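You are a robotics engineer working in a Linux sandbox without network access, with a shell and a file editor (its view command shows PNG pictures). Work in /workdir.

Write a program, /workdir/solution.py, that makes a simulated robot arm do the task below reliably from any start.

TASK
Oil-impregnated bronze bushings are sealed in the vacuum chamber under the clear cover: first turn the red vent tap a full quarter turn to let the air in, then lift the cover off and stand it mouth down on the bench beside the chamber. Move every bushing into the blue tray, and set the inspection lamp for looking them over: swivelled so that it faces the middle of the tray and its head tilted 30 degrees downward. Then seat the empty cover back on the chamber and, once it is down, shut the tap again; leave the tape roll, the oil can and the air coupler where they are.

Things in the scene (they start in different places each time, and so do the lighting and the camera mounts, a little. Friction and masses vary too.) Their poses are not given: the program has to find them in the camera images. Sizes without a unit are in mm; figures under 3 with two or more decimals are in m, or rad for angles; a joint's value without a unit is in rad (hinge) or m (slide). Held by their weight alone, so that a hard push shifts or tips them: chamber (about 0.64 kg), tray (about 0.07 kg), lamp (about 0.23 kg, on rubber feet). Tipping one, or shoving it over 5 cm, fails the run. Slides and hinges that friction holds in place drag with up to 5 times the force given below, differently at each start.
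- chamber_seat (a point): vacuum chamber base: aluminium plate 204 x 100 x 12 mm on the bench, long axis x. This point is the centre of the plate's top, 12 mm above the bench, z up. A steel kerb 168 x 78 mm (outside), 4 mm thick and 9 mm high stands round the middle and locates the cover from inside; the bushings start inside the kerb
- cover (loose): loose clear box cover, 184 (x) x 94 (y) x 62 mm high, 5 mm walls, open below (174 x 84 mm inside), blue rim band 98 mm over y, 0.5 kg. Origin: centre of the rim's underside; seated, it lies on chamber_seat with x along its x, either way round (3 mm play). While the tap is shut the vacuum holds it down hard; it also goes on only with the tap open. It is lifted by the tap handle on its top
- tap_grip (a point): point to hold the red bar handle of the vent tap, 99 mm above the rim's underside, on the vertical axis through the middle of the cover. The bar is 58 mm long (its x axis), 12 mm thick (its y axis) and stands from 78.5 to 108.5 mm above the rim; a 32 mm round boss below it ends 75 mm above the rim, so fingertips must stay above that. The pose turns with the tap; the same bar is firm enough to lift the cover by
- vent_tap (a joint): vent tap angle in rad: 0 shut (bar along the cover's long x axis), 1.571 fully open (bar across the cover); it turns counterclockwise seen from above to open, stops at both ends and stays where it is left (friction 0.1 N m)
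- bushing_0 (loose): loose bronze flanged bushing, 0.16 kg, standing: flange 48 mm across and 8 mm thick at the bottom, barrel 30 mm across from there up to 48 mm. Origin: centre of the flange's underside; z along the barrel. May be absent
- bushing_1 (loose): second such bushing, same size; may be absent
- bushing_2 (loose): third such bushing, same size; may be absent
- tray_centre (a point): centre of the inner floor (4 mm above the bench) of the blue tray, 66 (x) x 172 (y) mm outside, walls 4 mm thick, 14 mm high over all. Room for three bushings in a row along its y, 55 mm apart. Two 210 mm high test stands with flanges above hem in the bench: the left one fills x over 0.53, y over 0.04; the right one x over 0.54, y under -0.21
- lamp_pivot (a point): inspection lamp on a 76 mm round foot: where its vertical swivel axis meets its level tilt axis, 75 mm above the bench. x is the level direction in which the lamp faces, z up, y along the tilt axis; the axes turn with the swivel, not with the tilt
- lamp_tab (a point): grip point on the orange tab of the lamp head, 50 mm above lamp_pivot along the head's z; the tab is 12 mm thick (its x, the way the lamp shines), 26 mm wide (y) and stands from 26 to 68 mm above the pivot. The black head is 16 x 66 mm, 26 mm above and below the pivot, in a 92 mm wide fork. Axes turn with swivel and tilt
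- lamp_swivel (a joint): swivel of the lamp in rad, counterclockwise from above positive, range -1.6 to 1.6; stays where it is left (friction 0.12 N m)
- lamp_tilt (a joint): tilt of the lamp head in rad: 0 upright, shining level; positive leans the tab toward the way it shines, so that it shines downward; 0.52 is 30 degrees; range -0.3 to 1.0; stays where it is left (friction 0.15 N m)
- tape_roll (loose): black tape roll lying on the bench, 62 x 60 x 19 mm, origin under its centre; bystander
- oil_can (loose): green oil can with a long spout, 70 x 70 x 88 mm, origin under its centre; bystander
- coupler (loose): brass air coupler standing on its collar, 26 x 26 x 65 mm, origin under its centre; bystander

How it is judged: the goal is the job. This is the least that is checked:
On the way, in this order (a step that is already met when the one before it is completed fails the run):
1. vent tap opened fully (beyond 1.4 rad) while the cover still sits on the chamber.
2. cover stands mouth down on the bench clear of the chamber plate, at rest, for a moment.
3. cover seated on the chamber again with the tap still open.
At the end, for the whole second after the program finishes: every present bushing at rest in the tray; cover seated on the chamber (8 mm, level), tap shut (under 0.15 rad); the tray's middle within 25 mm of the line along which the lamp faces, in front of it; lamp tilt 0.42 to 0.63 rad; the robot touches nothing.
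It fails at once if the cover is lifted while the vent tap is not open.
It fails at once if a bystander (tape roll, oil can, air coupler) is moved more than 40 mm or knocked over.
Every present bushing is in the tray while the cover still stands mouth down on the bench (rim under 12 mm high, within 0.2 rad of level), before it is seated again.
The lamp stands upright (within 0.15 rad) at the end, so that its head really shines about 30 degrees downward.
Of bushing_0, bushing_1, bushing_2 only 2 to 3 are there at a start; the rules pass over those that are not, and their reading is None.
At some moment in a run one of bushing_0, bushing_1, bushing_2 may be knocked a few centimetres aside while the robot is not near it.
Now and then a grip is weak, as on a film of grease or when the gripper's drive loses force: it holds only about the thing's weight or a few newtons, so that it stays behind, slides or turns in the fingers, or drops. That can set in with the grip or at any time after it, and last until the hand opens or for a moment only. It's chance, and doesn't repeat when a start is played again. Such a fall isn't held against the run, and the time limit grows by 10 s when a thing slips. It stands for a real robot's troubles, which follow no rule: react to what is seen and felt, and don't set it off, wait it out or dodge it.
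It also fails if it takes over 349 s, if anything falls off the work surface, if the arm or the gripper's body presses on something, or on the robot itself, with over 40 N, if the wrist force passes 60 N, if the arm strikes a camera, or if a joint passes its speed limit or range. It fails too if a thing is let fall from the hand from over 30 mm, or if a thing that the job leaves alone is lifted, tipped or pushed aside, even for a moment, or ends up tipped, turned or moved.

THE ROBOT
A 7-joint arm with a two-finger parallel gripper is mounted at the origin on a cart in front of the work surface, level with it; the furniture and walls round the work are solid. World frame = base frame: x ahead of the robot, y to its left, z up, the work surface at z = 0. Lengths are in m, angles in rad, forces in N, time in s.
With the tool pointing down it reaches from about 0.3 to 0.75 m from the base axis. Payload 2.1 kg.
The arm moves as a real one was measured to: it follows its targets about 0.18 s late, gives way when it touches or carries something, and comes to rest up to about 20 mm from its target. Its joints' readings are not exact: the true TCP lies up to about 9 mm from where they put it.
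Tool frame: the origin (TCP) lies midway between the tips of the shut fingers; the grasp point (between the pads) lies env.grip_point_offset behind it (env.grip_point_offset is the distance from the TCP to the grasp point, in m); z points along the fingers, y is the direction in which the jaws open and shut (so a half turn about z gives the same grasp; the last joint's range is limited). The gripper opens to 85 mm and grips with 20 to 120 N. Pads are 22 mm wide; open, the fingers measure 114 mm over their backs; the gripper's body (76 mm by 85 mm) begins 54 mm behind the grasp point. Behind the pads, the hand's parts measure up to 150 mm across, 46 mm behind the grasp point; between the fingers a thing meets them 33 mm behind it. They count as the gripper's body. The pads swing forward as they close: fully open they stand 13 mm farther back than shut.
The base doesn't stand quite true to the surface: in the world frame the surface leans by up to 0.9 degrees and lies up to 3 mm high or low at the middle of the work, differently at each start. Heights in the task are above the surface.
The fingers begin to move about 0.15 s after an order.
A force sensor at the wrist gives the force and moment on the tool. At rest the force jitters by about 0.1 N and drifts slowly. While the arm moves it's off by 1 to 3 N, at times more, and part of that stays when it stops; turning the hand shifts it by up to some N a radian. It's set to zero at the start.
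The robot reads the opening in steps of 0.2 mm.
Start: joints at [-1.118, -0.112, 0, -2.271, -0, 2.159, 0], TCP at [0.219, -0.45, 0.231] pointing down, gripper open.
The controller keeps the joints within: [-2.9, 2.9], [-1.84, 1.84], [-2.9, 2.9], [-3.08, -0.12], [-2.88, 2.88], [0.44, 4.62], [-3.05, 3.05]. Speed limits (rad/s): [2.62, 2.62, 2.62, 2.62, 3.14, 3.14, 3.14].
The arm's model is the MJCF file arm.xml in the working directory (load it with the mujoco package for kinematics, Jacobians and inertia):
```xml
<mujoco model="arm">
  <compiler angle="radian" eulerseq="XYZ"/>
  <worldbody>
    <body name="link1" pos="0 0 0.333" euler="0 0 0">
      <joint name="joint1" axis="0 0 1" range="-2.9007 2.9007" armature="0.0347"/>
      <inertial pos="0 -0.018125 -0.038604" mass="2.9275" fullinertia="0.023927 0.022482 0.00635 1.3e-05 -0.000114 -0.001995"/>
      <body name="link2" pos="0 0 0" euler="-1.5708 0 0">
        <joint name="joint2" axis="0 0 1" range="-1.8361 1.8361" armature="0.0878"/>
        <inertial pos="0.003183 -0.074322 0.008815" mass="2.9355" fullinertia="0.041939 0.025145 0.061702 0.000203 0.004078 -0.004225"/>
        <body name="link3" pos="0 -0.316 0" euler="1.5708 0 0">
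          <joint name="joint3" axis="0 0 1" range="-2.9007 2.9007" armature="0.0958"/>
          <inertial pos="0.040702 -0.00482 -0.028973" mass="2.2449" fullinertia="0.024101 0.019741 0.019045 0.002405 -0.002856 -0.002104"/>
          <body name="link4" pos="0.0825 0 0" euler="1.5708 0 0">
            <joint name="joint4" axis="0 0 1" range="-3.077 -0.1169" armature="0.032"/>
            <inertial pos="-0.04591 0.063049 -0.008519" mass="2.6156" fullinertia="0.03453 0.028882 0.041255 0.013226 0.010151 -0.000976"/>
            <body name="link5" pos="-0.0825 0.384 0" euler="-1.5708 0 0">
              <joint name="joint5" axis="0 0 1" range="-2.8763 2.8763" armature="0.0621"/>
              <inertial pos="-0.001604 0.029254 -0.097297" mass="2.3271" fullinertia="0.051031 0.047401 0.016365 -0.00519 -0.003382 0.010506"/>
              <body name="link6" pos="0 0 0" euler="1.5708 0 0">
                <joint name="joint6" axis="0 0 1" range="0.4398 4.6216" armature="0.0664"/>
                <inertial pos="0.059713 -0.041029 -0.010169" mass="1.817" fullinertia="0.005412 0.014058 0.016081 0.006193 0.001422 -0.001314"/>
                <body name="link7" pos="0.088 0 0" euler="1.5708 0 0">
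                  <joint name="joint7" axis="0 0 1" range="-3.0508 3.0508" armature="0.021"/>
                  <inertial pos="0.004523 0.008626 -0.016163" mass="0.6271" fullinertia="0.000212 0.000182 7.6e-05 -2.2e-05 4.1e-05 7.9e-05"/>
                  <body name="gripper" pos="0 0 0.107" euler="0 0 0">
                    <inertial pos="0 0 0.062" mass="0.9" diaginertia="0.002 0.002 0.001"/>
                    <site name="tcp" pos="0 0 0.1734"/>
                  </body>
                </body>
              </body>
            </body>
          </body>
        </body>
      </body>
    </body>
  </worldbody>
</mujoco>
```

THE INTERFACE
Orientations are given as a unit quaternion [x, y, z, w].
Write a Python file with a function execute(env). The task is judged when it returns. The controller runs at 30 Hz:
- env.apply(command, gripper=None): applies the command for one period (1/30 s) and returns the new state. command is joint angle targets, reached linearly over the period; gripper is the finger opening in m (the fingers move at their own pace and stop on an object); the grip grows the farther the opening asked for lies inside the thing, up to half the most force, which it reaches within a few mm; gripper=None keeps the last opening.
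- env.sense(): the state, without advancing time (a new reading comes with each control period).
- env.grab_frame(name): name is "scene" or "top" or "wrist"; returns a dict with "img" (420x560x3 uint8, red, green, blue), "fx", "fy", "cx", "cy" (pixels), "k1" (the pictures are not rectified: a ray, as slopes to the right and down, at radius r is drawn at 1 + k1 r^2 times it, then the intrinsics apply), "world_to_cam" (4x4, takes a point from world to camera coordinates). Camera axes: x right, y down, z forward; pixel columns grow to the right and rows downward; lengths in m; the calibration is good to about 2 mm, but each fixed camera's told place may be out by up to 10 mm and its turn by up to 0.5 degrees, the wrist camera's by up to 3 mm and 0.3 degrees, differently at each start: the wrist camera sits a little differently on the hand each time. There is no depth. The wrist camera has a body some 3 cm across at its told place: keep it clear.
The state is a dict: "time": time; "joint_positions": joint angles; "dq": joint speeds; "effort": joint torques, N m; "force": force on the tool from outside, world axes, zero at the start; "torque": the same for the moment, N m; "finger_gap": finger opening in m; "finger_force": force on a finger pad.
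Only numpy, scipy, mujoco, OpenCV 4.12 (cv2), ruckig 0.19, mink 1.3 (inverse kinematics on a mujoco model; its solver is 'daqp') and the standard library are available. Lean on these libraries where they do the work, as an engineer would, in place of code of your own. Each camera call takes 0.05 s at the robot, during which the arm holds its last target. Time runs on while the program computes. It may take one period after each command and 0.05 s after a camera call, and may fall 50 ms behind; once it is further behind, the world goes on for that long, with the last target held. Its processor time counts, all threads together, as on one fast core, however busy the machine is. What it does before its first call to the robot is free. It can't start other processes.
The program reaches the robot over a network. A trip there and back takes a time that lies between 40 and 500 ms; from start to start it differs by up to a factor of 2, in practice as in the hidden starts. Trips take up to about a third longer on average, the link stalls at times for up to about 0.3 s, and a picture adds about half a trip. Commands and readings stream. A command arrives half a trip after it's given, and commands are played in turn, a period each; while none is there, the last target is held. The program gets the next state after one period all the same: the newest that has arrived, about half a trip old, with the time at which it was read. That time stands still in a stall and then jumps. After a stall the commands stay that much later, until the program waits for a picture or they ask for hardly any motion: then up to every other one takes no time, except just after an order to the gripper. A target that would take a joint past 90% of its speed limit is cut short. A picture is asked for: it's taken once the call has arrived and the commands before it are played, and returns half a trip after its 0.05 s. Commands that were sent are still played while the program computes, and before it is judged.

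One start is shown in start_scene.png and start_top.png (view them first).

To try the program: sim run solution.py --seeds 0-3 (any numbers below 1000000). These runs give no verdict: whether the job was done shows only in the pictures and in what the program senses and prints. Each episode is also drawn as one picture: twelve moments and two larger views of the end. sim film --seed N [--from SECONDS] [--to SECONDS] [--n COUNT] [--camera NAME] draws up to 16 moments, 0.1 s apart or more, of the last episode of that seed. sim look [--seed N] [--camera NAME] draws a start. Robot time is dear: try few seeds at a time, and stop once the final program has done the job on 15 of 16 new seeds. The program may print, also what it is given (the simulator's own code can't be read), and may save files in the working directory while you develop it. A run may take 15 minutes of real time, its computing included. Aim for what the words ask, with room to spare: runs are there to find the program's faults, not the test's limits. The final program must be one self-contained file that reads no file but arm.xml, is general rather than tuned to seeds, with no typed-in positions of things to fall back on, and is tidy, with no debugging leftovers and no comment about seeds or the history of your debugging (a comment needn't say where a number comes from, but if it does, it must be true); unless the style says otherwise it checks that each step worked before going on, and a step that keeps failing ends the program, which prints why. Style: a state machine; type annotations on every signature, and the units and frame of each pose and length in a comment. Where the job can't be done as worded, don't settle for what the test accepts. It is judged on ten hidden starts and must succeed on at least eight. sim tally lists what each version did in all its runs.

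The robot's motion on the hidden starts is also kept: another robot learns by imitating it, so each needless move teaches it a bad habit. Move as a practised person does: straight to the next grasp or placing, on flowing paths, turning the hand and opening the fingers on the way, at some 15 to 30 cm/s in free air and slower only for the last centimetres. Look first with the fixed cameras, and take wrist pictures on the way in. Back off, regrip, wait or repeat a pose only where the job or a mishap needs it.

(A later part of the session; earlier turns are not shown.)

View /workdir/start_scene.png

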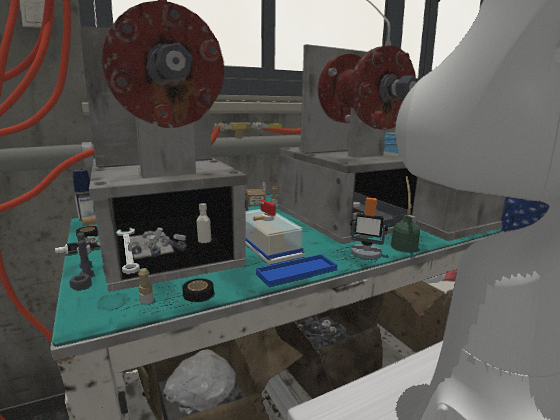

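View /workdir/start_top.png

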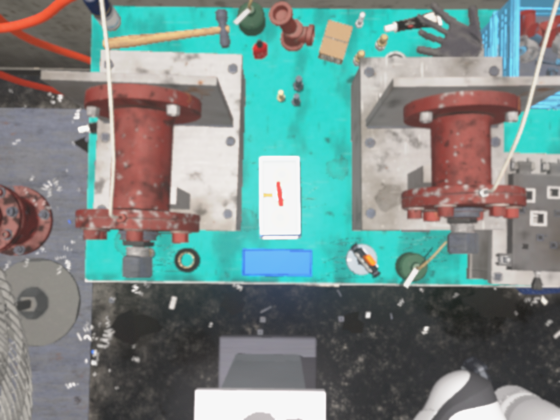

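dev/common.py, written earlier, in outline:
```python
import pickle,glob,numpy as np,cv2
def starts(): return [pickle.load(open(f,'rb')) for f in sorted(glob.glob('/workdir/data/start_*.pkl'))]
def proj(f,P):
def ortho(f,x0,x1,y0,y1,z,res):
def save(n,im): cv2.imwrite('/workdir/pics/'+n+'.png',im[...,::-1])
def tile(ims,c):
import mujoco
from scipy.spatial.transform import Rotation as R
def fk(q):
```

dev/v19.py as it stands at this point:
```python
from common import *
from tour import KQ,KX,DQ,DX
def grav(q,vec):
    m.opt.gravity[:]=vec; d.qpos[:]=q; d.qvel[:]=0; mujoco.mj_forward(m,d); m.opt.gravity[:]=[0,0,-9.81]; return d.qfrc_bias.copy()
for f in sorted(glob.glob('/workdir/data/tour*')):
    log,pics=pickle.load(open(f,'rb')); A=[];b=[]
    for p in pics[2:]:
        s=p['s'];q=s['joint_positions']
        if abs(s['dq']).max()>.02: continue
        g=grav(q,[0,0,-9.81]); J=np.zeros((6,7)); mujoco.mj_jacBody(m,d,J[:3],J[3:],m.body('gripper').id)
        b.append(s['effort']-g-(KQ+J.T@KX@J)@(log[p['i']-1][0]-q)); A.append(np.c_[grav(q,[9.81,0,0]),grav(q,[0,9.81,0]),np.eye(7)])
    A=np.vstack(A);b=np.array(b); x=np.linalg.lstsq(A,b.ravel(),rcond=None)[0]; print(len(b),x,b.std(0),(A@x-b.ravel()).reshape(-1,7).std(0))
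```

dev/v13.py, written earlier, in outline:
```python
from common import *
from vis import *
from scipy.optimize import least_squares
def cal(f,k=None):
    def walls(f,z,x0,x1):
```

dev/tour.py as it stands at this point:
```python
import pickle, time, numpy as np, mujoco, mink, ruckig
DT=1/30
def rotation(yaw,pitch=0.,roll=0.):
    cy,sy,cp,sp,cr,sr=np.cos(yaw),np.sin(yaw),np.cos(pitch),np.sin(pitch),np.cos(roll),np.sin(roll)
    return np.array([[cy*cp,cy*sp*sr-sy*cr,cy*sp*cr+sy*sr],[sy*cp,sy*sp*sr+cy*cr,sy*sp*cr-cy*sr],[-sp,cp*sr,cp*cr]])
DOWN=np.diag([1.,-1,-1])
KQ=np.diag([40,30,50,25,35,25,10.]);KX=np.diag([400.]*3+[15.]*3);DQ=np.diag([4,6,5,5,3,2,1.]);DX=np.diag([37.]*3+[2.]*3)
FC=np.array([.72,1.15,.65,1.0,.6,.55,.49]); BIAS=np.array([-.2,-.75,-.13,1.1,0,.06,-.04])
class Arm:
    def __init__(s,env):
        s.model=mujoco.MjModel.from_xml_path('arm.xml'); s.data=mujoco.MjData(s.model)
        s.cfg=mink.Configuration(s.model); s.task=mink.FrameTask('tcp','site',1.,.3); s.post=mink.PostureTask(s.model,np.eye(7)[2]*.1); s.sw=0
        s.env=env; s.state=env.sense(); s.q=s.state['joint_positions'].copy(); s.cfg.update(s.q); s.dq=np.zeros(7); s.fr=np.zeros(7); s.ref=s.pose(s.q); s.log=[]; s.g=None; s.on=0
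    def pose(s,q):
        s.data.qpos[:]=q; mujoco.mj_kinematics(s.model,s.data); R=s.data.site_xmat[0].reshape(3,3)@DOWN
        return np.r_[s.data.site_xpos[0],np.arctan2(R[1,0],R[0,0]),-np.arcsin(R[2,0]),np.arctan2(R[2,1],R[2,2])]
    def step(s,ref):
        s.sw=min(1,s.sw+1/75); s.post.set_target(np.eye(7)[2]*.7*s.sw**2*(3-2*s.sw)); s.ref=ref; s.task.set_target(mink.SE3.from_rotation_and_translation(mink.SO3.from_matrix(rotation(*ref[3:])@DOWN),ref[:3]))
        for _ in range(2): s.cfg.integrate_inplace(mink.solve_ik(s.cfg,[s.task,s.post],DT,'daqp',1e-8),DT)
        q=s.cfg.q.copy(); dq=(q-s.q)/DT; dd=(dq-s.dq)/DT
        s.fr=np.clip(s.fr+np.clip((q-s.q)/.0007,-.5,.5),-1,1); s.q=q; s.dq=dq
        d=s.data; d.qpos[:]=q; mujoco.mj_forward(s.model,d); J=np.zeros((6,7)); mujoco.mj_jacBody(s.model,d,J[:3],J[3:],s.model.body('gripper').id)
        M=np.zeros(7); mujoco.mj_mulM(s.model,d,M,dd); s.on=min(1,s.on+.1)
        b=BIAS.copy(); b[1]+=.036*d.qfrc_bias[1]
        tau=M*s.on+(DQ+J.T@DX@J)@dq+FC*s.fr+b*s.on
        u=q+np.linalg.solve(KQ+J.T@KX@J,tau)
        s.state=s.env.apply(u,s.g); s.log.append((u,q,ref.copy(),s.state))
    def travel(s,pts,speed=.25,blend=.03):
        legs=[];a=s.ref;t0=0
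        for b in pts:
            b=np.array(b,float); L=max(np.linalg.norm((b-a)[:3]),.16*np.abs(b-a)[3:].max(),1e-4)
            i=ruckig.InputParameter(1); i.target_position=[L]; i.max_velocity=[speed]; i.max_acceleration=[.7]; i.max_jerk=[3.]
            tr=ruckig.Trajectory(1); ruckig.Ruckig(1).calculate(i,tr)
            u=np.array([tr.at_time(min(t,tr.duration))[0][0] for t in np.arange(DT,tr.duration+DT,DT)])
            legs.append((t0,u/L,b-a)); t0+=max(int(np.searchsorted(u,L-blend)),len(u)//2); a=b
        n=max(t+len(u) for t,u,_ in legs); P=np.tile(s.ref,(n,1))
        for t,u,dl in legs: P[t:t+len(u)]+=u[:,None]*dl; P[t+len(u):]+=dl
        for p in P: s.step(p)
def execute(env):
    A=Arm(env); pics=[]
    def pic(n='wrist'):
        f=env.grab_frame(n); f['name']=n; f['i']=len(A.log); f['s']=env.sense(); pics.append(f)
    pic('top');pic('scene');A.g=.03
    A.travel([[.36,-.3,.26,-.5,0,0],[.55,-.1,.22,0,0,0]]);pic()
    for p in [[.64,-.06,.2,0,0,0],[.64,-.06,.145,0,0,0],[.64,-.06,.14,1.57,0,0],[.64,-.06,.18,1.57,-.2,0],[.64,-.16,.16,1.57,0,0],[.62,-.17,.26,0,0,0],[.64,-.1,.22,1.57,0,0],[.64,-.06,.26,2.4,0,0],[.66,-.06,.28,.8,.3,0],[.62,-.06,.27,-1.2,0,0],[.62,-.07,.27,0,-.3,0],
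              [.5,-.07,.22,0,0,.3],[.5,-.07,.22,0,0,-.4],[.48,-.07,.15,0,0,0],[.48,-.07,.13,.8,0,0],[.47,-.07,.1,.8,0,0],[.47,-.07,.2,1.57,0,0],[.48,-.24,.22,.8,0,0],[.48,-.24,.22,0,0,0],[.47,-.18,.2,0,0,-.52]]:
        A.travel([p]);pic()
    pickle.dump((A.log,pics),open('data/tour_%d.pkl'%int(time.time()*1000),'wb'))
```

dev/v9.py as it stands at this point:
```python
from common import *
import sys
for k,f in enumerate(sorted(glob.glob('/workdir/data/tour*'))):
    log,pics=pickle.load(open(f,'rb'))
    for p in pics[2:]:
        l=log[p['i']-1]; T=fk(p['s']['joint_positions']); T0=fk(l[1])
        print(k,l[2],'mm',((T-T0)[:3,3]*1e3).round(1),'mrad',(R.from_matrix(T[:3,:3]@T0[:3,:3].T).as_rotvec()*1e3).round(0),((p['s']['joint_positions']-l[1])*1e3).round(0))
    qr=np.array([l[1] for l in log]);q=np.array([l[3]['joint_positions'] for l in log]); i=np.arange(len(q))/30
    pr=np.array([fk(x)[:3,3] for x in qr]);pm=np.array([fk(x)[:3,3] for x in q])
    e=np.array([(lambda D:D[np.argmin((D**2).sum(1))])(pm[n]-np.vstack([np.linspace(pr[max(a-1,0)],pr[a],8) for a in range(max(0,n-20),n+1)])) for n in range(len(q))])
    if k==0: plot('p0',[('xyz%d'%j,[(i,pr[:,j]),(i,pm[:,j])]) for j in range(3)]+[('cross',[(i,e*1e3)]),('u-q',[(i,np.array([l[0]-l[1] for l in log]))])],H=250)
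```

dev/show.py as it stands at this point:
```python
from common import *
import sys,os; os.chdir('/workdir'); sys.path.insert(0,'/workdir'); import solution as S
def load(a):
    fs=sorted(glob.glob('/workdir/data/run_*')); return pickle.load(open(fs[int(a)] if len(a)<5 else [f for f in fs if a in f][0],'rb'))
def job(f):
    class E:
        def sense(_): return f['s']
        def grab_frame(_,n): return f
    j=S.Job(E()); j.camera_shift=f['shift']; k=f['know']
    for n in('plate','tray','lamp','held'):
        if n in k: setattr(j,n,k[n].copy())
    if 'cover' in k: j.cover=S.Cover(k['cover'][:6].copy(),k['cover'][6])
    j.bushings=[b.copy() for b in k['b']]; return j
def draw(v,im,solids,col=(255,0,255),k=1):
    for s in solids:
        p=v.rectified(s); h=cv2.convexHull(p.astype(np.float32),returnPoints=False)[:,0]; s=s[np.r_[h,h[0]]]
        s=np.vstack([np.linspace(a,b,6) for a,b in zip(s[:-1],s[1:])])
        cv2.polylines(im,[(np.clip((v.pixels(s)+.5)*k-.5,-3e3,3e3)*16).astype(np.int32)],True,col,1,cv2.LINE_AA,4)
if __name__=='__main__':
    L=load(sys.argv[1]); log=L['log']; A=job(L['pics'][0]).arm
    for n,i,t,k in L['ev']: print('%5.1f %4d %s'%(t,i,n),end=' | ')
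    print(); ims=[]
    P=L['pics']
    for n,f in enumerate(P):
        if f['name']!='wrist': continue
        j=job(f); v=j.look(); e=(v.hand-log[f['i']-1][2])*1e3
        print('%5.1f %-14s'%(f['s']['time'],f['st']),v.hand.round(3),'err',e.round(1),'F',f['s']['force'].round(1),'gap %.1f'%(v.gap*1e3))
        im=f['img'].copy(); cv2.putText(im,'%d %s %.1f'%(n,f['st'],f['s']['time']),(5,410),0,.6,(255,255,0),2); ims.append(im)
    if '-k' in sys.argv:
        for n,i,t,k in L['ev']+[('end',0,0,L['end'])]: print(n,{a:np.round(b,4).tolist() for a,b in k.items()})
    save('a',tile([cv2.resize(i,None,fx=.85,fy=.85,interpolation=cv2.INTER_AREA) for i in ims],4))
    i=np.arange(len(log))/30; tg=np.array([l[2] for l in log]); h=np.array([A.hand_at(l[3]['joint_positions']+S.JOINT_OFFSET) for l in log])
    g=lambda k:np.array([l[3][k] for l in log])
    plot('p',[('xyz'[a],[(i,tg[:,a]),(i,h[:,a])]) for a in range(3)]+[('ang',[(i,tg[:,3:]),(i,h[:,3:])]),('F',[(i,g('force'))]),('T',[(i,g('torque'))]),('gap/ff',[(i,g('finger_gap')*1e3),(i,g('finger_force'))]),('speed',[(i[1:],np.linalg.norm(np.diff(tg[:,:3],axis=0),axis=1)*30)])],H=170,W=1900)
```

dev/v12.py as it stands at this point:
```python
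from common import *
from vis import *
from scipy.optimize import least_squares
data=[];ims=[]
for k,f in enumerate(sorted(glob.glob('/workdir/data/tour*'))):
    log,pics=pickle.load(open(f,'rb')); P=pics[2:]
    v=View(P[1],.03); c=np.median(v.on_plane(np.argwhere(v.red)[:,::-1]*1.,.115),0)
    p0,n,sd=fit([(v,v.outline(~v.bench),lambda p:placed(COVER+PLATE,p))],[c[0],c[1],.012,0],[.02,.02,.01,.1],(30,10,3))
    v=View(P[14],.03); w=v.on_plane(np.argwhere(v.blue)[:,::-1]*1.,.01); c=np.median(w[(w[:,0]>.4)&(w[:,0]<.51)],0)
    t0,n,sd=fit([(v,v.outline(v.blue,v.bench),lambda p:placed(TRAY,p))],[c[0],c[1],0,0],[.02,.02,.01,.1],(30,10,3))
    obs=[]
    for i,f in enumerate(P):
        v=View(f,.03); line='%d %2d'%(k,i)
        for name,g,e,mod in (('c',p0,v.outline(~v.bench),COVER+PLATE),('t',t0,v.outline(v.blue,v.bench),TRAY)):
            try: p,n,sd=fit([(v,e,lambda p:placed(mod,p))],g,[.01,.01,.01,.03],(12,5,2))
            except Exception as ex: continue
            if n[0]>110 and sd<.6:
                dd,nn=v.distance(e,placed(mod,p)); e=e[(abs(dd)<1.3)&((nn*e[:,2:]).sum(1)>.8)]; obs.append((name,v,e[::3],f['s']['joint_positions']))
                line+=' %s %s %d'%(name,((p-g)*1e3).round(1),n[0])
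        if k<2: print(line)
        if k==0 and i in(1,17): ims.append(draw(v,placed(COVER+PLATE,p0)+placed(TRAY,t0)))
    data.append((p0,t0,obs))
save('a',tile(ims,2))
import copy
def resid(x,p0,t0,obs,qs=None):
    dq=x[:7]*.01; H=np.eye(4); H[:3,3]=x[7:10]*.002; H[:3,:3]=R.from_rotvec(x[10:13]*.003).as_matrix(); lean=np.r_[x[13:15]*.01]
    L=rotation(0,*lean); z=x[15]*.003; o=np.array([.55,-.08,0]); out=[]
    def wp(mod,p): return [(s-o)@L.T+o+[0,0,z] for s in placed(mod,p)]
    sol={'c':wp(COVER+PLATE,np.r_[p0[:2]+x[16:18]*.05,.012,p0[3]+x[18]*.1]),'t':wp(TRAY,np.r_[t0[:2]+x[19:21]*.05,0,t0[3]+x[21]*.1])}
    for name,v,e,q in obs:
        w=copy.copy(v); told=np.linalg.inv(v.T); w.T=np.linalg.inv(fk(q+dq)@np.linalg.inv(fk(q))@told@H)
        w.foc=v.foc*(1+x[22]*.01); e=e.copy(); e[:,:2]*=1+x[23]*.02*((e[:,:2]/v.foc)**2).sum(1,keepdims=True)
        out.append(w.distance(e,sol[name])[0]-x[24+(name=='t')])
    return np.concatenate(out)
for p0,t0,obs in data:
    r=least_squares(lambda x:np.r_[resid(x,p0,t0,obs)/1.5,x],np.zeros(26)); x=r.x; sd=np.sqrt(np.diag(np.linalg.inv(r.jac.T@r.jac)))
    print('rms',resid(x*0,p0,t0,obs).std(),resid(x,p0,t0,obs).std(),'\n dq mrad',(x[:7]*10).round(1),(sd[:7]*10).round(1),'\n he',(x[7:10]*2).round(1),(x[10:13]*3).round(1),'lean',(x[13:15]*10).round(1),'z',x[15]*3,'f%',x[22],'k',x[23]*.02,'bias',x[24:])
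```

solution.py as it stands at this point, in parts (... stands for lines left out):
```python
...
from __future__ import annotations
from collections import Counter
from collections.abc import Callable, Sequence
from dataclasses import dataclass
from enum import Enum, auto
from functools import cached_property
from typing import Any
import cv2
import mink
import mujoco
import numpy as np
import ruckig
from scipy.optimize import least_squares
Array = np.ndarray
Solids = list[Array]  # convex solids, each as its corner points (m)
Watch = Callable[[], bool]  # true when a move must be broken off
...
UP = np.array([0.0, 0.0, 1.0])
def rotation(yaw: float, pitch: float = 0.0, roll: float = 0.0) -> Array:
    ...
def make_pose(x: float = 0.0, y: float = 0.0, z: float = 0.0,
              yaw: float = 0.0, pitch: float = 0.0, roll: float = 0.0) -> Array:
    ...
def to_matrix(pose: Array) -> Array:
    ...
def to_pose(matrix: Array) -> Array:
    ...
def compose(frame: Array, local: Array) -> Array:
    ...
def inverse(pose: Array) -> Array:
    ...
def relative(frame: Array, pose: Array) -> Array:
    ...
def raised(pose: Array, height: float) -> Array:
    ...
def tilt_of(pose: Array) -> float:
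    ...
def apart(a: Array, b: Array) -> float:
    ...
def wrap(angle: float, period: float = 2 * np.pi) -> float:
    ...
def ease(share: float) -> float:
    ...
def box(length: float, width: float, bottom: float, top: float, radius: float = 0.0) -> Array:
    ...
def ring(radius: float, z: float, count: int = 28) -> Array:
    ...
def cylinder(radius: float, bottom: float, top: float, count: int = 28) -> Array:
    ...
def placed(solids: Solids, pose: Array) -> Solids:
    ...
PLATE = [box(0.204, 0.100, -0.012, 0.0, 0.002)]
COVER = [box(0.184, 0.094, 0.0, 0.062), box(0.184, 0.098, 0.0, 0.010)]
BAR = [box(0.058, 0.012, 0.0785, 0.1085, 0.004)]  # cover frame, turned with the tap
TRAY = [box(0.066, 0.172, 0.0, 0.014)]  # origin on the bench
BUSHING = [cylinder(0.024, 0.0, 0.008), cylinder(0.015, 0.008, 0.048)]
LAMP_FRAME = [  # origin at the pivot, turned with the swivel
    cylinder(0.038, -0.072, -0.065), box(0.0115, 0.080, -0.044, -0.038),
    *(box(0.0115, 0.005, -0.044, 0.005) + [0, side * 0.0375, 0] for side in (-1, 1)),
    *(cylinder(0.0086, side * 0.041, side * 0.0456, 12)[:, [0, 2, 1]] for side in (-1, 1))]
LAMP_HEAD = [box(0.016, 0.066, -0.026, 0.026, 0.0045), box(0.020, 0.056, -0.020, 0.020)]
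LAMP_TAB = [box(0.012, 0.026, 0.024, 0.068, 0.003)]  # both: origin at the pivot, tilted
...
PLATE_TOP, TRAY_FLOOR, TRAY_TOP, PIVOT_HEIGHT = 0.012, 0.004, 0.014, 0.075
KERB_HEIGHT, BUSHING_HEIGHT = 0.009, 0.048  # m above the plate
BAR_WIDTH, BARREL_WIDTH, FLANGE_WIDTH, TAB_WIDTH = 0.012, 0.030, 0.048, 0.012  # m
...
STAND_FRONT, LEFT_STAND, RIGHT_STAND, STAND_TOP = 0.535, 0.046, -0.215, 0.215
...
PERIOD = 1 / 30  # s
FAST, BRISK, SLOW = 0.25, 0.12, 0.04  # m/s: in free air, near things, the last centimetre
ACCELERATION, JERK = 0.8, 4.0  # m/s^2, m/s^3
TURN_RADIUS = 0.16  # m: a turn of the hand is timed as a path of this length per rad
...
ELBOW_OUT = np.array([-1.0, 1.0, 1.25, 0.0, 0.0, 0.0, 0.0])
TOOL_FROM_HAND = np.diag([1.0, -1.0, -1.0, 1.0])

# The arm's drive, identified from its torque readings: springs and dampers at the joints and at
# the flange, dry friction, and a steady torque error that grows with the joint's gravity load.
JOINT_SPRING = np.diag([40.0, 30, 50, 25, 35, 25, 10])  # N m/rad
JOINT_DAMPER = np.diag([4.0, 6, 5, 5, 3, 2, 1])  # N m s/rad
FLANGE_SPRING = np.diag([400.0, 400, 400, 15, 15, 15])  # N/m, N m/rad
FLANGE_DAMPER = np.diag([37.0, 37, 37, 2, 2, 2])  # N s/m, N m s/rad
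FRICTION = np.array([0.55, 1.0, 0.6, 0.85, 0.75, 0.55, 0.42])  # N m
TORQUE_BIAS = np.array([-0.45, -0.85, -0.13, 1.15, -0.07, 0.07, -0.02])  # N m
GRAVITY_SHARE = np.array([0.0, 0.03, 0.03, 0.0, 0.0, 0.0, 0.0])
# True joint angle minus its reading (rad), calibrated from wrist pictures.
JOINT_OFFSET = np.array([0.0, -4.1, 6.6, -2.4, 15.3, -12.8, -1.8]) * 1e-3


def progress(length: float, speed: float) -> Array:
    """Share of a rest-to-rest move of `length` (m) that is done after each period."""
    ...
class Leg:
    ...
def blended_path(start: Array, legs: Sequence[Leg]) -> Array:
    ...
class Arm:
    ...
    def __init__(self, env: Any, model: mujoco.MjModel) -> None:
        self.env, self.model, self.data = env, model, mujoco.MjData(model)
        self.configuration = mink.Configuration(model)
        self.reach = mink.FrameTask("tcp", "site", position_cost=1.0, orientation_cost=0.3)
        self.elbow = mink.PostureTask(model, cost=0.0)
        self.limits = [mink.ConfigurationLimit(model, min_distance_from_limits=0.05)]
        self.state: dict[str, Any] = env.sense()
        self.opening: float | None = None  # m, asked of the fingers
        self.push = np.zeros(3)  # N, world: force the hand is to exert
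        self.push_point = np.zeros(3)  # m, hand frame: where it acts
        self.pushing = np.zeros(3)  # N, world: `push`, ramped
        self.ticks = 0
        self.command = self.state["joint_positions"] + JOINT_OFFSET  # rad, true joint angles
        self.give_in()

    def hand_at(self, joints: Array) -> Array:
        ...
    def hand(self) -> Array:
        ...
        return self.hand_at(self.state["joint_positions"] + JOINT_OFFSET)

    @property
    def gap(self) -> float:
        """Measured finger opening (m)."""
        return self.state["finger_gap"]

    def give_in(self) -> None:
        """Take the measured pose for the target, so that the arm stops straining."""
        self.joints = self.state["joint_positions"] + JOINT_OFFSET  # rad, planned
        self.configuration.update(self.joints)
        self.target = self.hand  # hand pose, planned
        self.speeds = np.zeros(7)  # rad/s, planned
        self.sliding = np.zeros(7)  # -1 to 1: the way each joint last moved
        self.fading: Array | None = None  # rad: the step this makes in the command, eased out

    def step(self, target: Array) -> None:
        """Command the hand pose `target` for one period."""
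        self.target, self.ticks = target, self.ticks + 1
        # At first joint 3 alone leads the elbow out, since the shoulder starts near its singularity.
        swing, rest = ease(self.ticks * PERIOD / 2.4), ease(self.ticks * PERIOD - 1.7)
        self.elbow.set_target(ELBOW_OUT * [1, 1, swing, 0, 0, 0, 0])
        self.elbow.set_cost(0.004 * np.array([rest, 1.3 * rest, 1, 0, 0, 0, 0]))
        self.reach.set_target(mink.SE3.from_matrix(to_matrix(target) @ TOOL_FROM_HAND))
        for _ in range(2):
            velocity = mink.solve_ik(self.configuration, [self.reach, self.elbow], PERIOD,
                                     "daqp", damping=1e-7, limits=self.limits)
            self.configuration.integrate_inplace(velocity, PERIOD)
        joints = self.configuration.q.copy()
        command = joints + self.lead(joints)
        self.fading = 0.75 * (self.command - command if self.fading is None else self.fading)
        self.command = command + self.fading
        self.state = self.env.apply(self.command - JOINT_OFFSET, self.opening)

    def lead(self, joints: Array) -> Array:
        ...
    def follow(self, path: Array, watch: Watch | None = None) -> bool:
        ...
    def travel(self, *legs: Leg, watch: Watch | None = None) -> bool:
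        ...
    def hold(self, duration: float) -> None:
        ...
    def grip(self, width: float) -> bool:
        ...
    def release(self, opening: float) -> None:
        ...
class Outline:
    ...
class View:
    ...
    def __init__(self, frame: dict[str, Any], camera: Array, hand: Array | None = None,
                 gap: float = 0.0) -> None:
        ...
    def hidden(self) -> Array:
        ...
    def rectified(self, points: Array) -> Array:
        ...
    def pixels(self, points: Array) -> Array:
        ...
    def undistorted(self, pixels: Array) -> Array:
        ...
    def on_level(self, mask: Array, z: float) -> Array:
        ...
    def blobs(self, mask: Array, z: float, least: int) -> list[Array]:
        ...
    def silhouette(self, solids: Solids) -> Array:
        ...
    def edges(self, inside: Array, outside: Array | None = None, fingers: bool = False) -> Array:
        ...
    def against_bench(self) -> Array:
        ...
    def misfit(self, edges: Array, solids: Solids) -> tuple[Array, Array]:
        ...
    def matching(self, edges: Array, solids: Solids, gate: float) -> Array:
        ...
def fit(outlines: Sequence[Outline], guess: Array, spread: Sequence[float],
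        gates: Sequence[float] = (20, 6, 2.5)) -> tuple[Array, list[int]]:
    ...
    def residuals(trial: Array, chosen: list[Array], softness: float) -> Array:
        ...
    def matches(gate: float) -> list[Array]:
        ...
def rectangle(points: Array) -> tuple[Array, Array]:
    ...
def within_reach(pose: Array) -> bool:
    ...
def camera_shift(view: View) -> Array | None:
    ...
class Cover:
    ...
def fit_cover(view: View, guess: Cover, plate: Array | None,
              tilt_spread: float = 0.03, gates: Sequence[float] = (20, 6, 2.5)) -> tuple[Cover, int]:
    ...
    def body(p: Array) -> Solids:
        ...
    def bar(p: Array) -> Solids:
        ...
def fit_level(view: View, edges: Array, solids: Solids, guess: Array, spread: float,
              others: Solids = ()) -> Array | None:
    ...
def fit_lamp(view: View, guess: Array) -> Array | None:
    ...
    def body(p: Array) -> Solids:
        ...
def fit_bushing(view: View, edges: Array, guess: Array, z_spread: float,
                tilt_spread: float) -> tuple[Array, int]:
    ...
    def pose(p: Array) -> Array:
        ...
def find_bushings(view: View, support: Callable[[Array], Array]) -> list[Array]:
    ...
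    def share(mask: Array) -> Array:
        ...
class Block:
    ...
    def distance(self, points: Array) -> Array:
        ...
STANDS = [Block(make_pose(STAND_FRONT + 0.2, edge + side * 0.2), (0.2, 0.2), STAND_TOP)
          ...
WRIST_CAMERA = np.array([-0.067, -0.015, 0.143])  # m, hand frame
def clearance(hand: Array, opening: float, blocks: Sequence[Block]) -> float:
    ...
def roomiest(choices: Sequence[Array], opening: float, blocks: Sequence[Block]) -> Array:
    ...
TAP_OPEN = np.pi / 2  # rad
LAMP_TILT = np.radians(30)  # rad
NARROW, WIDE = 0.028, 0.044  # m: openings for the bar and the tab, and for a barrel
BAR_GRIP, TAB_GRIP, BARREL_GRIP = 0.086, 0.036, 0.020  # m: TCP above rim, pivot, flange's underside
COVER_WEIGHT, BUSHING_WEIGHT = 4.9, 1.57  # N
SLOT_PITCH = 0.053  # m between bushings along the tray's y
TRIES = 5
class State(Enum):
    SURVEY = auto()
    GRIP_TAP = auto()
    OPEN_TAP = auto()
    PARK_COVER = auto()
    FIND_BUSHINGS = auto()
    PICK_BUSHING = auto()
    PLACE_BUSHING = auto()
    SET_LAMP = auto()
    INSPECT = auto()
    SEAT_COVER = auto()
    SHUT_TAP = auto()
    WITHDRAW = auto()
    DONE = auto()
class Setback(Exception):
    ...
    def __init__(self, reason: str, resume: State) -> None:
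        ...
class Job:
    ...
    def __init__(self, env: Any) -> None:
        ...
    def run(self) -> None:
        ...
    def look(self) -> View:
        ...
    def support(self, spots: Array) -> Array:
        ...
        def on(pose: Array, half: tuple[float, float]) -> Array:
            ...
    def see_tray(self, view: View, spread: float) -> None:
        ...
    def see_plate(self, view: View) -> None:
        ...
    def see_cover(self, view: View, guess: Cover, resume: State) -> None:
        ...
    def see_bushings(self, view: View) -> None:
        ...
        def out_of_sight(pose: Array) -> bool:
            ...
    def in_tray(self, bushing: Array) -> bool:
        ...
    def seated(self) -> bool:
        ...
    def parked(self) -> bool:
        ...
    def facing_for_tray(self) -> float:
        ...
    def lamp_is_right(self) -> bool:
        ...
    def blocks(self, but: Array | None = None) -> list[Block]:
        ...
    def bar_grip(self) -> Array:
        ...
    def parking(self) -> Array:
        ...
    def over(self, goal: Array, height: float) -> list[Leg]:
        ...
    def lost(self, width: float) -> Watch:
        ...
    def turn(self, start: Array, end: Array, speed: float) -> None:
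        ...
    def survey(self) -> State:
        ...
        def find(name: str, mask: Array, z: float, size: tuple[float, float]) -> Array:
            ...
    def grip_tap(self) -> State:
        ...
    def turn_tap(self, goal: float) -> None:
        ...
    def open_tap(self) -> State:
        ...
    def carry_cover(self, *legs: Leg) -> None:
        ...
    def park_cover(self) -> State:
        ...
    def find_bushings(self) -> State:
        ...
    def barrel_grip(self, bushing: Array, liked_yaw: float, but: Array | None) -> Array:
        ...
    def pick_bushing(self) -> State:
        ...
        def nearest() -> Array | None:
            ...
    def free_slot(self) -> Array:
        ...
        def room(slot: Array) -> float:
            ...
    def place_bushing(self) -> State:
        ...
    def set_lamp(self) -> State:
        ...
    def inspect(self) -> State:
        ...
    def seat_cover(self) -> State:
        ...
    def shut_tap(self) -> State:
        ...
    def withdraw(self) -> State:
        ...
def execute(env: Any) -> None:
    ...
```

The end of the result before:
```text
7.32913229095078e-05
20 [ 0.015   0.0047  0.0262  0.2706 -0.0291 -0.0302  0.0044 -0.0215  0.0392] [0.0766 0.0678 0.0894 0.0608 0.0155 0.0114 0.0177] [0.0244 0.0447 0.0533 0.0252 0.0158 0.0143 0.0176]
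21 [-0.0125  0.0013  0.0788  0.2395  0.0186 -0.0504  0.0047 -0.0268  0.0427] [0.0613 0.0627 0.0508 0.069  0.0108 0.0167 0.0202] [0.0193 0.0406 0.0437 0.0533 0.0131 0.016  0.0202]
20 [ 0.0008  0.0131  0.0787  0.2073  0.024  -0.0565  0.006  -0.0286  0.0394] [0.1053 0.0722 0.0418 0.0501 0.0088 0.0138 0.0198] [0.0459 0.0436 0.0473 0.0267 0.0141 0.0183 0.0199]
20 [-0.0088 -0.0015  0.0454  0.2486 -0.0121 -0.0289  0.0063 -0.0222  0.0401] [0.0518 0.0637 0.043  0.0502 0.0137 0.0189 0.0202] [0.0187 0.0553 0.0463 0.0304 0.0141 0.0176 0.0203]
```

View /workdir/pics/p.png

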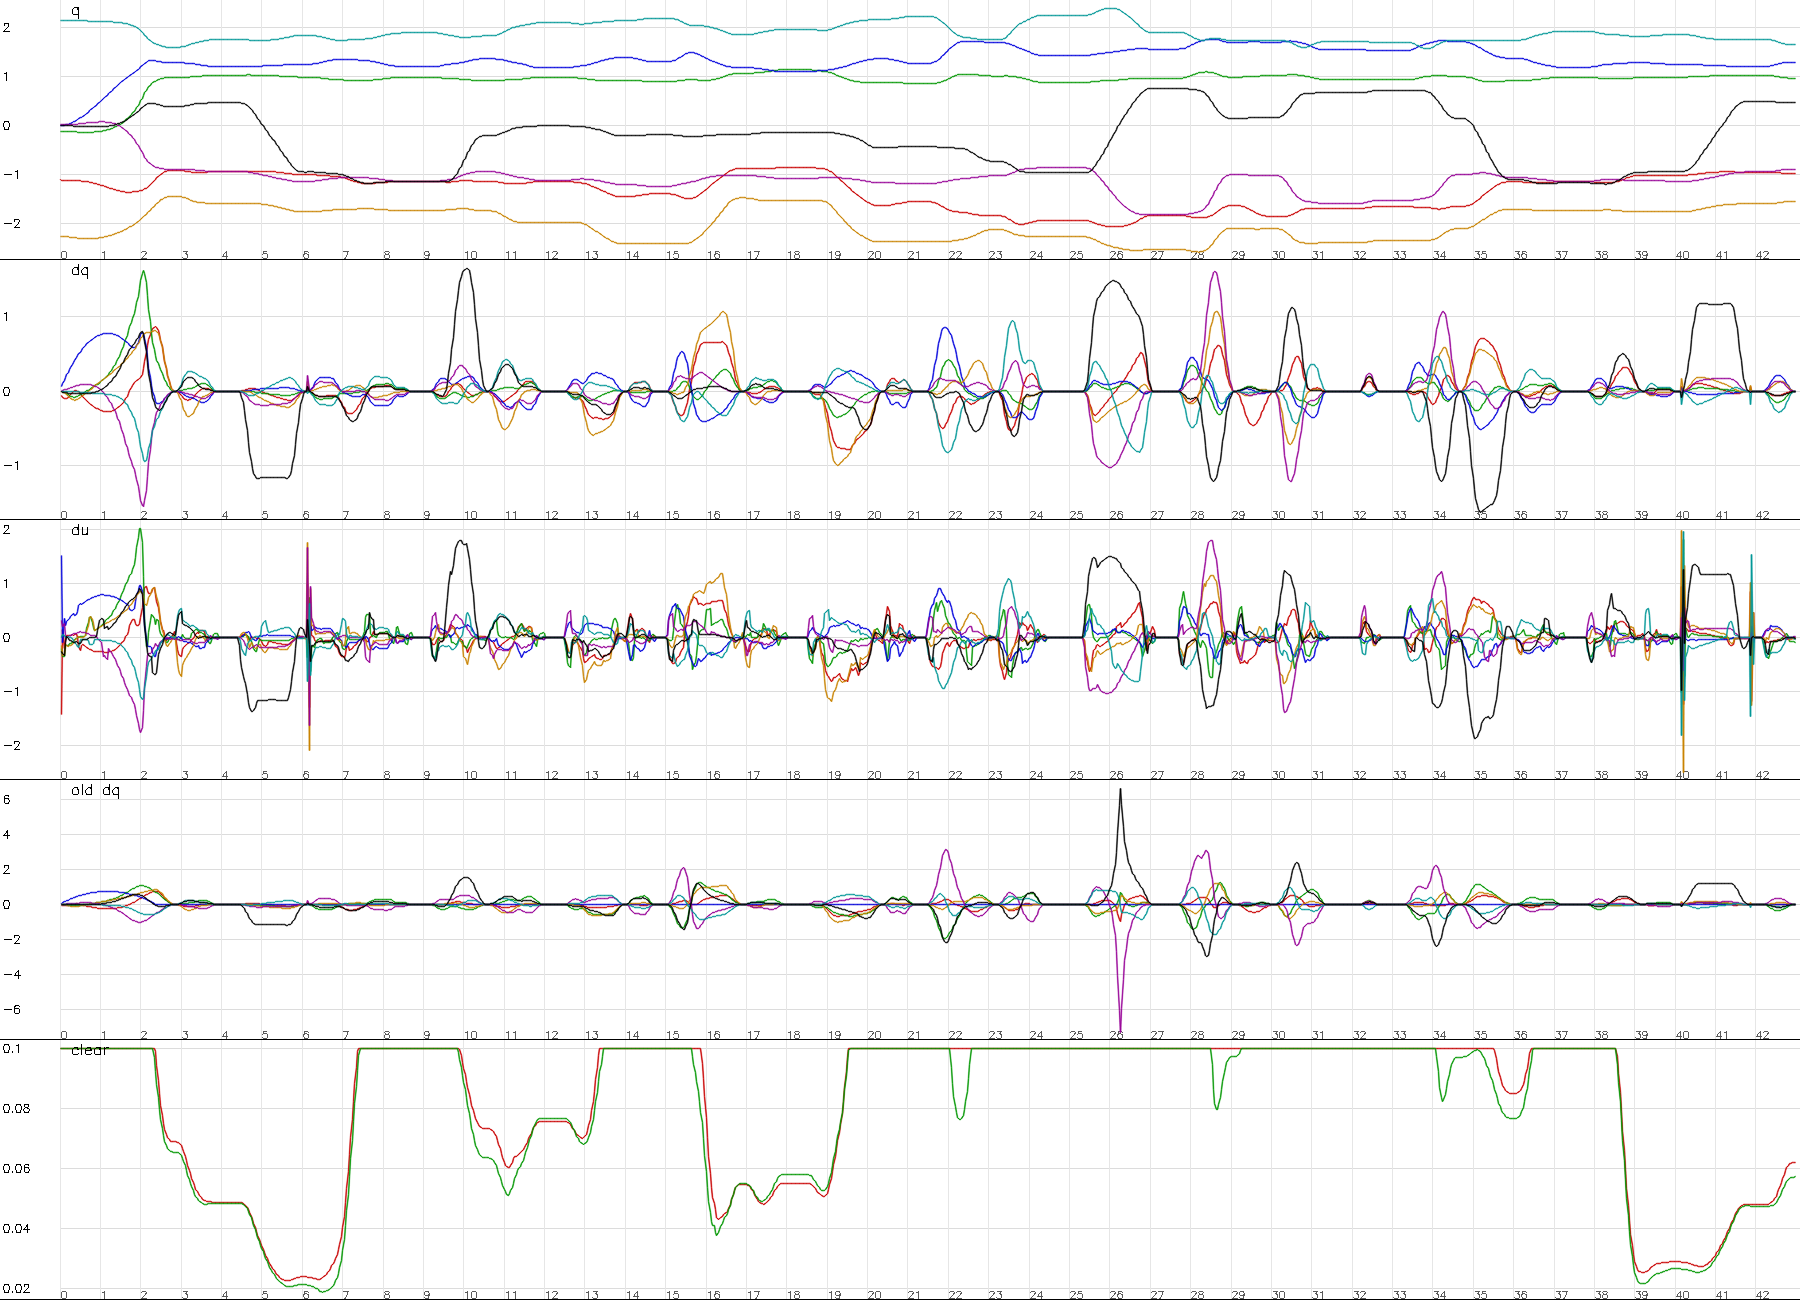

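```bash
cd /workdir; python - <<'E'
s=open('solution.py').read()
a=s.index("    def give_in(self)"); b=s.index("        command = joints + self.lead(joints)")
s=s[:a]+'''    def solve(self, target: Array) -> Array:
        """True joint angles (rad) for the hand pose `target`, which lies near the last one."""
        # At first joint 3 alone leads the elbow out: the shoulder starts near its singularity.
        swing, rest = ease(self.ticks * PERIOD / 3.0), ease((self.ticks * PERIOD - 1.9) / 1.2)
        self.elbow.set_target(ELBOW_OUT * [1, 1, swing, 0, 0, 0, 0])
        self.elbow.set_cost(0.004 * np.array([rest, 1.3 * rest, 1, 0, 0, 0, 0]))
        self.reach.set_target(mink.SE3.from_matrix(to_matrix(target) @ TOOL_FROM_HAND))
        for _ in range(2):
            velocity = mink.solve_ik(self.configuration, [self.reach, self.elbow], PERIOD,
                                     "daqp", damping=1e-7, limits=self.limits)
            self.configuration.integrate_inplace(velocity, PERIOD)
        return self.configuration.q.copy()

    def give_in(self) -> None:
        """Take the measured pose for the target, so that the arm stops straining."""
        self.target = self.hand  # hand pose, planned
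        self.joints = self.solve(self.target)  # rad, planned
        self.speeds = np.zeros(7)  # rad/s, planned
        self.sliding = np.zeros(7)  # -1 to 1: the way each joint last moved
        self.fading: Array | None = None  # rad: the step this makes in the command, eased out

    def step(self, target: Array) -> None:
        """Command the hand pose `target` for one period."""
        self.target, self.ticks = target, self.ticks + 1
        joints = self.solve(target)
'''+s[b:]
s=s.replace("""  # rad, true joint angles
        self.give_in()""","""  # rad, true joint angles
        self.configuration.update(self.command)
        self.give_in()""")
s=s.replace("FRICTION = np.array([0.55, 1.0, 0.6, 0.85, 0.75, 0.55, 0.42])","FRICTION = np.array([0.8, 1.15, 0.8, 1.03, 0.83, 0.53, 0.51])")
s=s.replace("[-0.45, -0.85, -0.13, 1.15, -0.07, 0.07, -0.02]","[-0.3, -0.45, -0.25, 0.26, -0.08, 0.06, -0.045]").replace("[0.0, 0.03, 0.03, 0.0, 0.0, 0.0, 0.0]","[0.0, 0.039, 0.05, 0.038, 0.0, 0.0, 0.0]")
open('solution.py','w').write(s)
E
cat > dev/tour2.py <<'E'
import pickle,time,sys,numpy as np,types,mujoco
S=types.ModuleType('sol'); sys.modules['sol']=S; exec(compile(open('solution.py').read(),'solution.py','exec'),S.__dict__)
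def execute(env):
    log=[];pics=[None,None]
    class E:
        sense=staticmethod(env.sense)
        def apply(s,u,g):
            st=env.apply(u,g); log.append((u,A.joints-S.JOINT_OFFSET,A.target,st,A.sliding.copy())); return st
    A=S.Arm(E(),mujoco.MjModel.from_xml_path('arm.xml')); A.opening=.028
    for p in [[.65,-.055,.19,0,.1,0],[.64,-.06,.2,0,0,0],[.64,-.055,.145,0,.1,0],[.64,-.055,.14,1.57,.12,0],[.64,-.15,.15,1.57,.12,0],[.64,-.1,.19,1.57,.12,0],[.7,-.06,.15,.6,0,0],[.58,-.06,.15,.6,0,0],[.62,-.08,.25,-.6,0,0],[.55,-.1,.22,0,0,0],
              [.5,-.07,.22,0,0,-.4],[.52,-.12,.21,.3,0,0],[.48,-.07,.17,1.57,0,0],[.47,-.0,.12,1,0,0],[.48,-.07,.15,0,0,0],[.46,-.0,.06,1,0,0],[.46,-.0,.04,1,0,0],[.46,-.1,.06,1,0,0],[.46,-.1,.04,1,0,0],[.46,-.1,.2,1,0,0],[.48,-.23,.2,1,-.2,0],[.47,-.18,.19,0,0,-.52]]:
        A.travel(S.Leg(np.array(p,float))); A.hold(.1); f=env.grab_frame('wrist'); f['i']=len(log); f['s']=env.sense(); pics.append(f)
    pickle.dump((log,pics),open('data/tour_%d.pkl'%int(time.time()*1000),'wb'))
E
sim run dev/tour2.py --seeds 5-6 | grep -E "seed|peaks"; cd dev; python v9.py | grep -E "^4 "
cat > v20.py <<'E'
from common import *
from tour import KQ,KX,DQ,DX
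from v19 import grav
from v13 import OFF
def dyn(q,dq):
    d.qpos[:]=q; d.qvel[:]=dq; mujoco.mj_forward(m,d); J=np.zeros((6,7)); mujoco.mj_jacBody(m,d,J[:3],J[3:],m.body('gripper').id)
    M=np.zeros((7,7))
    for j in range(7): mujoco.mj_mulM(m,d,M[j],np.eye(7)[j])
    return J,d.qfrc_bias.copy(),M
def rows(states,free,statics):
    t=np.array([s['time'] for s in states]); q,dq,ef=[np.array([s[k] for s in states]) for k in('joint_positions','dq','effort')]
    A=[];b=[]; G=lambda q:np.c_[grav(q+OFF,[9.81,0,0]),grav(q+OFF,[0,9.81,0]),np.eye(7)]
    for u,s in statics:
        x=s['joint_positions']
        if abs(s['dq']).max()>.02: continue
        J,g,M=dyn(x+OFF,0); b.append(s['effort']-g-(KQ+J.T@KX@J)@(u-x)); A.append(G(x))
    x=np.linalg.lstsq(np.vstack(A),np.concatenate(b),rcond=None)[0]; out=[]
    for n in range(3,len(t)-3):
        if free[n] and 0.17<t[n+3]-t[n-3]<0.23 and np.diff(t[n-3:n+4]).min()>0:
            acc=np.polyfit(t[n-2:n+3]-t[n],dq[n-2:n+3],1)[0]; J,b,M=dyn(q[n]+OFF,dq[n]); out.append((ef[n]-G(q[n])@x-b-M@acc,dq[n],q[n],grav(q[n],[0,0,-9.81]),acc,J))
    return out
D=[]
for f in sorted(glob.glob('/workdir/data/tour*'))[4:]:
    log,pics=pickle.load(open(f,'rb')); D+=rows([l[3] for l in log],np.arange(len(log))>80,[(log[p['i']-1][0],p['s']) for p in pics[2:]])
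for f in sorted(glob.glob('/workdir/data/run_*'))[1:]:
    L=pickle.load(open(f,'rb')); log=L['log']; ff=np.array([l[3]['finger_force'] for l in log])
    D+=rows([l[3] for l in log],(np.convolve(ff,np.ones(9),'same')<1)&(np.arange(len(log))>80),[(log[p['i']-1][0],p['s']) for p in L['pics'][1:]])
y,v,q,g,acc,J=map(np.array,zip(*D))
for j in range(7):
    s=abs(v[:,j])>.012; sg=np.sign(v[s,j])
    F={'sign':sg,'1':sg*0+1,'v':v[s,j],'g':g[s,j],'q':q[s,j],'acc':acc[s,j],'Jz':J[s,2,j]}
    for keys in (['sign','1','v','acc'],['sign','1','v','acc','g'],['sign','1','v','acc','q'],list(F)):
        A=np.c_[tuple(F[k] for k in keys)]; x=np.linalg.lstsq(A,y[s,j],rcond=1e-3)[0]; print(j,s.sum(),dict(zip(keys,x.round(3).tolist())),'sd %.3f'%(A@x-y[s,j]).std())
E
sed -i '/^for f in/,$d' v19.py; python v20.py
sed -i "s/glob.glob('\/workdir\/data\/tour\*'))):/glob.glob('\/workdir\/data\/tour*'))[4:]):/; s/View(P\[1\],.03)/View(P[1],.028)/; s/if k<2: print/if 0: print/" v12.py; python v12.py 2>&1 | grep -vE "Warn|ret|arrm"
```

```text
seed 5: ran (34.23 s, 0.05 s of it while the program computed)
  peaks (forces smoothed over 0.04 s; joint_speed as a share of its limit): {'wrist_N': 2.5, 'joint_speed': 0.77}
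seed 6: ran (34.9 s)
  peaks (forces smoothed over 0.04 s; joint_speed as a share of its limit): {'wrist_N': 2.63, 'joint_speed': 0.78}
seed 5 drawn, picture: /workdir/pics/film_28_5.png
seed 6 drawn, picture: /workdir/pics/film_28_6.png
4 [ 0.65  -0.055  0.19  -0.     0.1    0.   ] mm [ 1.9 -1.   1.6] mrad [-5. -3. -0.] [ 5. -1. -2.  7. -3. -2. -1.]
4 [ 0.64 -0.06  0.2   0.    0.    0.  ] mm [-1.7 -1.7  1.6] mrad [-8. -5.  0.] [-10. -12.   2. -13.   1.   8.   1.]
4 [ 0.64  -0.055  0.145  0.     0.1    0.   ] mm [ 1.8 -0.5 -0.6] mrad [-3. -2.  0.] [ 6. -1. -5.  5. -1.  2. -1.]
4 [ 0.64  -0.055  0.14   1.57   0.12   0.   ] mm [-0.7 -0.3  0.7] mrad [-3.  2.  8.] [ 0. -5. -1. -2.  3. -0. -8.]
4 [ 0.64 -0.15  0.15  1.57  0.12  0.  ] mm [-0.4 -1.4  0.8] mrad [-3.  2. -0.] [ 1. -5. -4.  1.  4. -0. -3.]
4 [ 0.64 -0.1   0.19  1.57  0.12  0.  ] mm [0.1 0.6 2.2] mrad [-7.  0. -1.] [ 5. -9. -3.  2.  4. -2.  2.]
4 [ 0.7  -0.06  0.15  0.6   0.    0.  ] mm [0.8 0.2 0.4] mrad [-3. -0. -8.] [ 5. -3. -4.  3.  1. -0.  8.]
4 [ 0.58 -0.06  0.15  0.6   0.    0.  ] mm [-1.1 -0.6  0.9] mrad [-8. -1.  0.] [ -2. -12.  -1.  -6.   2.   4.   1.]
4 [ 0.62 -0.08  0.25 -0.6   0.    0.  ] mm [ 0.7 -0.9  1.7] mrad [-10.  -2.  -8.] [ 3. -9. -3.  1. -1.  1.  8.]
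4 [ 0.55 -0.1   0.22  0.    0.    0.  ] mm [0.2 0.2 0.6] mrad [-6. -3. 12.] [ -1.  -6.   1.  -3.  -1.   4. -10.]
4 [ 0.5  -0.07  0.22  0.    0.   -0.4 ] mm [0.3 1.4 0. ] mrad [-12.  -5.  -3.] [  5. -14.  -3.  -3.  -1.   4.  10.]
4 [ 0.52 -0.12  0.21  0.3   0.   -0.  ] mm [-0.5 -4.2  1.1] mrad [-10.   1.   6.] [ -6. -19.  -3.   1.   7.   6. -16.]
4 [ 0.48 -0.07  0.17  1.57  0.    0.  ] mm [-0.8 -1.8 -0.1] mrad [-10.   3.   7.] [ -1. -16.  -1.  -1.   5.   3.  -9.]
4 [ 0.47 -0.    0.12  1.    0.    0.  ] mm [ 0.2 -0.6 -0.7] mrad [-12.   0.  -8.] [  6. -17.  -3.  -0.   2.   5.  12.]
4 [ 0.48 -0.07  0.15  0.    0.    0.  ] mm [ 0.9 -1.8  1. ] mrad [-12.  -2.  -9.] [  1. -16.   0.   1.   2.   5.   9.]
4 [0.46 0.   0.06 1.   0.   0.  ] mm [ 0.1 -1.5 -0.2] mrad [-10.  -0.   8.] [  4. -14.  -3.  -0.   2.   5.  -6.]
4 [0.46 0.   0.04 1.   0.   0.  ] mm [ 1.  -1.7  0.1] mrad [-9. -2.  0.] [  5. -12.  -3.   2.   1.   4.   1.]
4 [ 0.46 -0.1   0.06  1.    0.    0.  ] mm [ 0.5 -1.9  1.4] mrad [-7. -1.  2.] [ -0. -11.   1.   0.   3.   3.  -3.]
4 [ 0.46 -0.1   0.04  1.    0.    0.  ] mm [ 0.3 -1.6  0. ] mrad [-9.  1.  0.] [  6. -12.  -4.   1.   2.   3.   1.]
4 [ 0.46 -0.1   0.2   1.    0.    0.  ] mm [ 1.3 -0.8  0.6] mrad [-10.   2.  -2.] [  5. -17.  -2.   5.   4.   3.   0.]
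4 [ 0.48 -0.23  0.2   1.   -0.2   0.  ] mm [-0.9 -2.4 -0. ] mrad [-9.  7.  0.] [  0. -17.  -3.   2.   6.   1.  -5.]
4 [ 0.47 -0.18  0.19  0.    0.   -0.52] mm [ 2.  -1.2  0.9] mrad [-9. -1. -7.] [  7. -17.  -7.   8.   4.   5.   7.]
0 702 {'sign': 0.712, '1': -0.439, 'v': 0.359, 'acc': 0.185} sd 0.352
0 702 {'sign': 0.712, '1': -0.439, 'v': 0.359, 'acc': 0.185, 'g': 0.0} sd 0.352
0 702 {'sign': 0.752, '1': -0.791, 'v': 0.267, 'acc': 0.167, 'q': -0.245} sd 0.345
0 702 {'sign': 0.752, '1': -0.791, 'v': 0.267, 'g': -0.0, 'q': -0.245, 'acc': 0.167, 'Jz': 0.0} sd 0.345
1 619 {'sign': 1.345, '1': -0.839, 'v': -0.565, 'acc': 0.008} sd 0.441
1 619 {'sign': 1.21, '1': 0.44, 'v': -0.09, 'acc': 0.068, 'g': 0.055} sd 0.127
1 619 {'sign': 1.24, '1': -3.184, 'v': 0.03, 'acc': 0.129, 'q': 2.395} sd 0.425
1 619 {'sign': 1.208, '1': 0.369, 'v': -0.076, 'g': 0.054, 'q': 0.052, 'acc': 0.07, 'Jz': 0.058} sd 0.127
2 698 {'sign': 0.724, '1': 0.924, 'v': 0.298, 'acc': 0.049} sd 0.219
2 698 {'sign': 0.714, '1': 0.414, 'v': 0.346, 'acc': 0.052, 'g': 0.022} sd 0.217
2 698 {'sign': 0.724, '1': 0.892, 'v': 0.3, 'acc': 0.051, 'q': 0.022} sd 0.219
2 698 {'sign': 0.714, '1': 0.422, 'v': 0.346, 'g': 0.022, 'q': -0.009, 'acc': 0.052, 'Jz': -0.016} sd 0.217
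3 641 {'sign': 1.146, '1': 0.745, 'v': -0.026, 'acc': 0.066} sd 0.225
3 641 {'sign': 1.151, '1': 0.061, 'v': -0.078, 'acc': 0.075, 'g': 0.052} sd 0.210
3 641 {'sign': 1.135, '1': 1.391, 'v': -0.02, 'acc': 0.088, 'q': 0.316} sd 0.205
3 641 {'sign': 1.136, '1': 1.312, 'v': -0.024, 'g': 0.004, 'q': 0.3, 'acc': 0.088, 'Jz': -0.025} sd 0.205
4 660 {'sign': 0.826, '1': -0.074, 'v': 0.077, 'acc': 0.013} sd 0.065
4 660 {'sign': 0.825, '1': -0.017, 'v': 0.081, 'acc': 0.007, 'g': -0.081} sd 0.065
4 660 {'sign': 0.826, '1': 0.05, 'v': 0.077, 'acc': 0.019, 'q': 0.115} sd 0.064
4 660 {'sign': 0.83, '1': 1.039, 'v': 0.068, 'g': -1.037, 'q': 0.317, 'acc': 0.014, 'Jz': 16.766} sd 0.051
5 670 {'sign': 0.582, '1': 0.012, 'v': 0.019, 'acc': 0.003} sd 0.053
5 670 {'sign': 0.578, '1': -0.251, 'v': 0.018, 'acc': 0.01, 'g': 0.111} sd 0.050
5 670 {'sign': 0.583, '1': -0.103, 'v': 0.017, 'acc': 0.005, 'q': 0.062} sd 0.052
5 670 {'sign': 0.578, '1': -0.248, 'v': 0.018, 'g': 0.112, 'q': -0.004, 'acc': 0.01, 'Jz': 0.01} sd 0.050
6 723 {'sign': 0.511, '1': -0.051, 'v': 0.044, 'acc': 0.022} sd 0.066
6 723 {'sign': 0.511, '1': -0.051, 'v': 0.043, 'acc': 0.022, 'g': -0.405} sd 0.065
6 723 {'sign': 0.511, '1': -0.053, 'v': 0.044, 'acc': 0.021, 'q': -0.012} sd 0.065
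6 723 {'sign': 0.512, '1': -0.052, 'v': 0.043, 'g': -0.871, 'q': -0.014, 'acc': 0.021, 'Jz': -0.0} sd 0.065
rms 3.214349922142435 0.34407831318570814 
 dq mrad [ -0.4  -5.8   5.6  -3.7  15.7 -11.2  -4.8] [9.8 0.8 1.1 1.  0.5 0.9 2.9] 
 he [-0.3  1.8 -1.2] [ 1.8 -0.7 -0.4] lean [ 0.2 13.3] z -1.3610229000104024 f% 0.23622713261058162 k -0.0017867876791634377 bias [-0.1123 -0.1165]
rms 3.6727690816163343 0.35819248133861076 
 dq mrad [ -0.2  -5.3   7.6  -3.2  15.8 -11.4  -2. ] [9.8 0.8 1.1 1.  0.6 1.  2.9] 
 he [-0.7 -1.4  1.4] [2.1 1.6 0.3] lean [8.4 3. ] z 3.3527129597168828 f% 0.229491821413687 k -0.0008308934081320116 bias [-0.2932 -0.0382]
```

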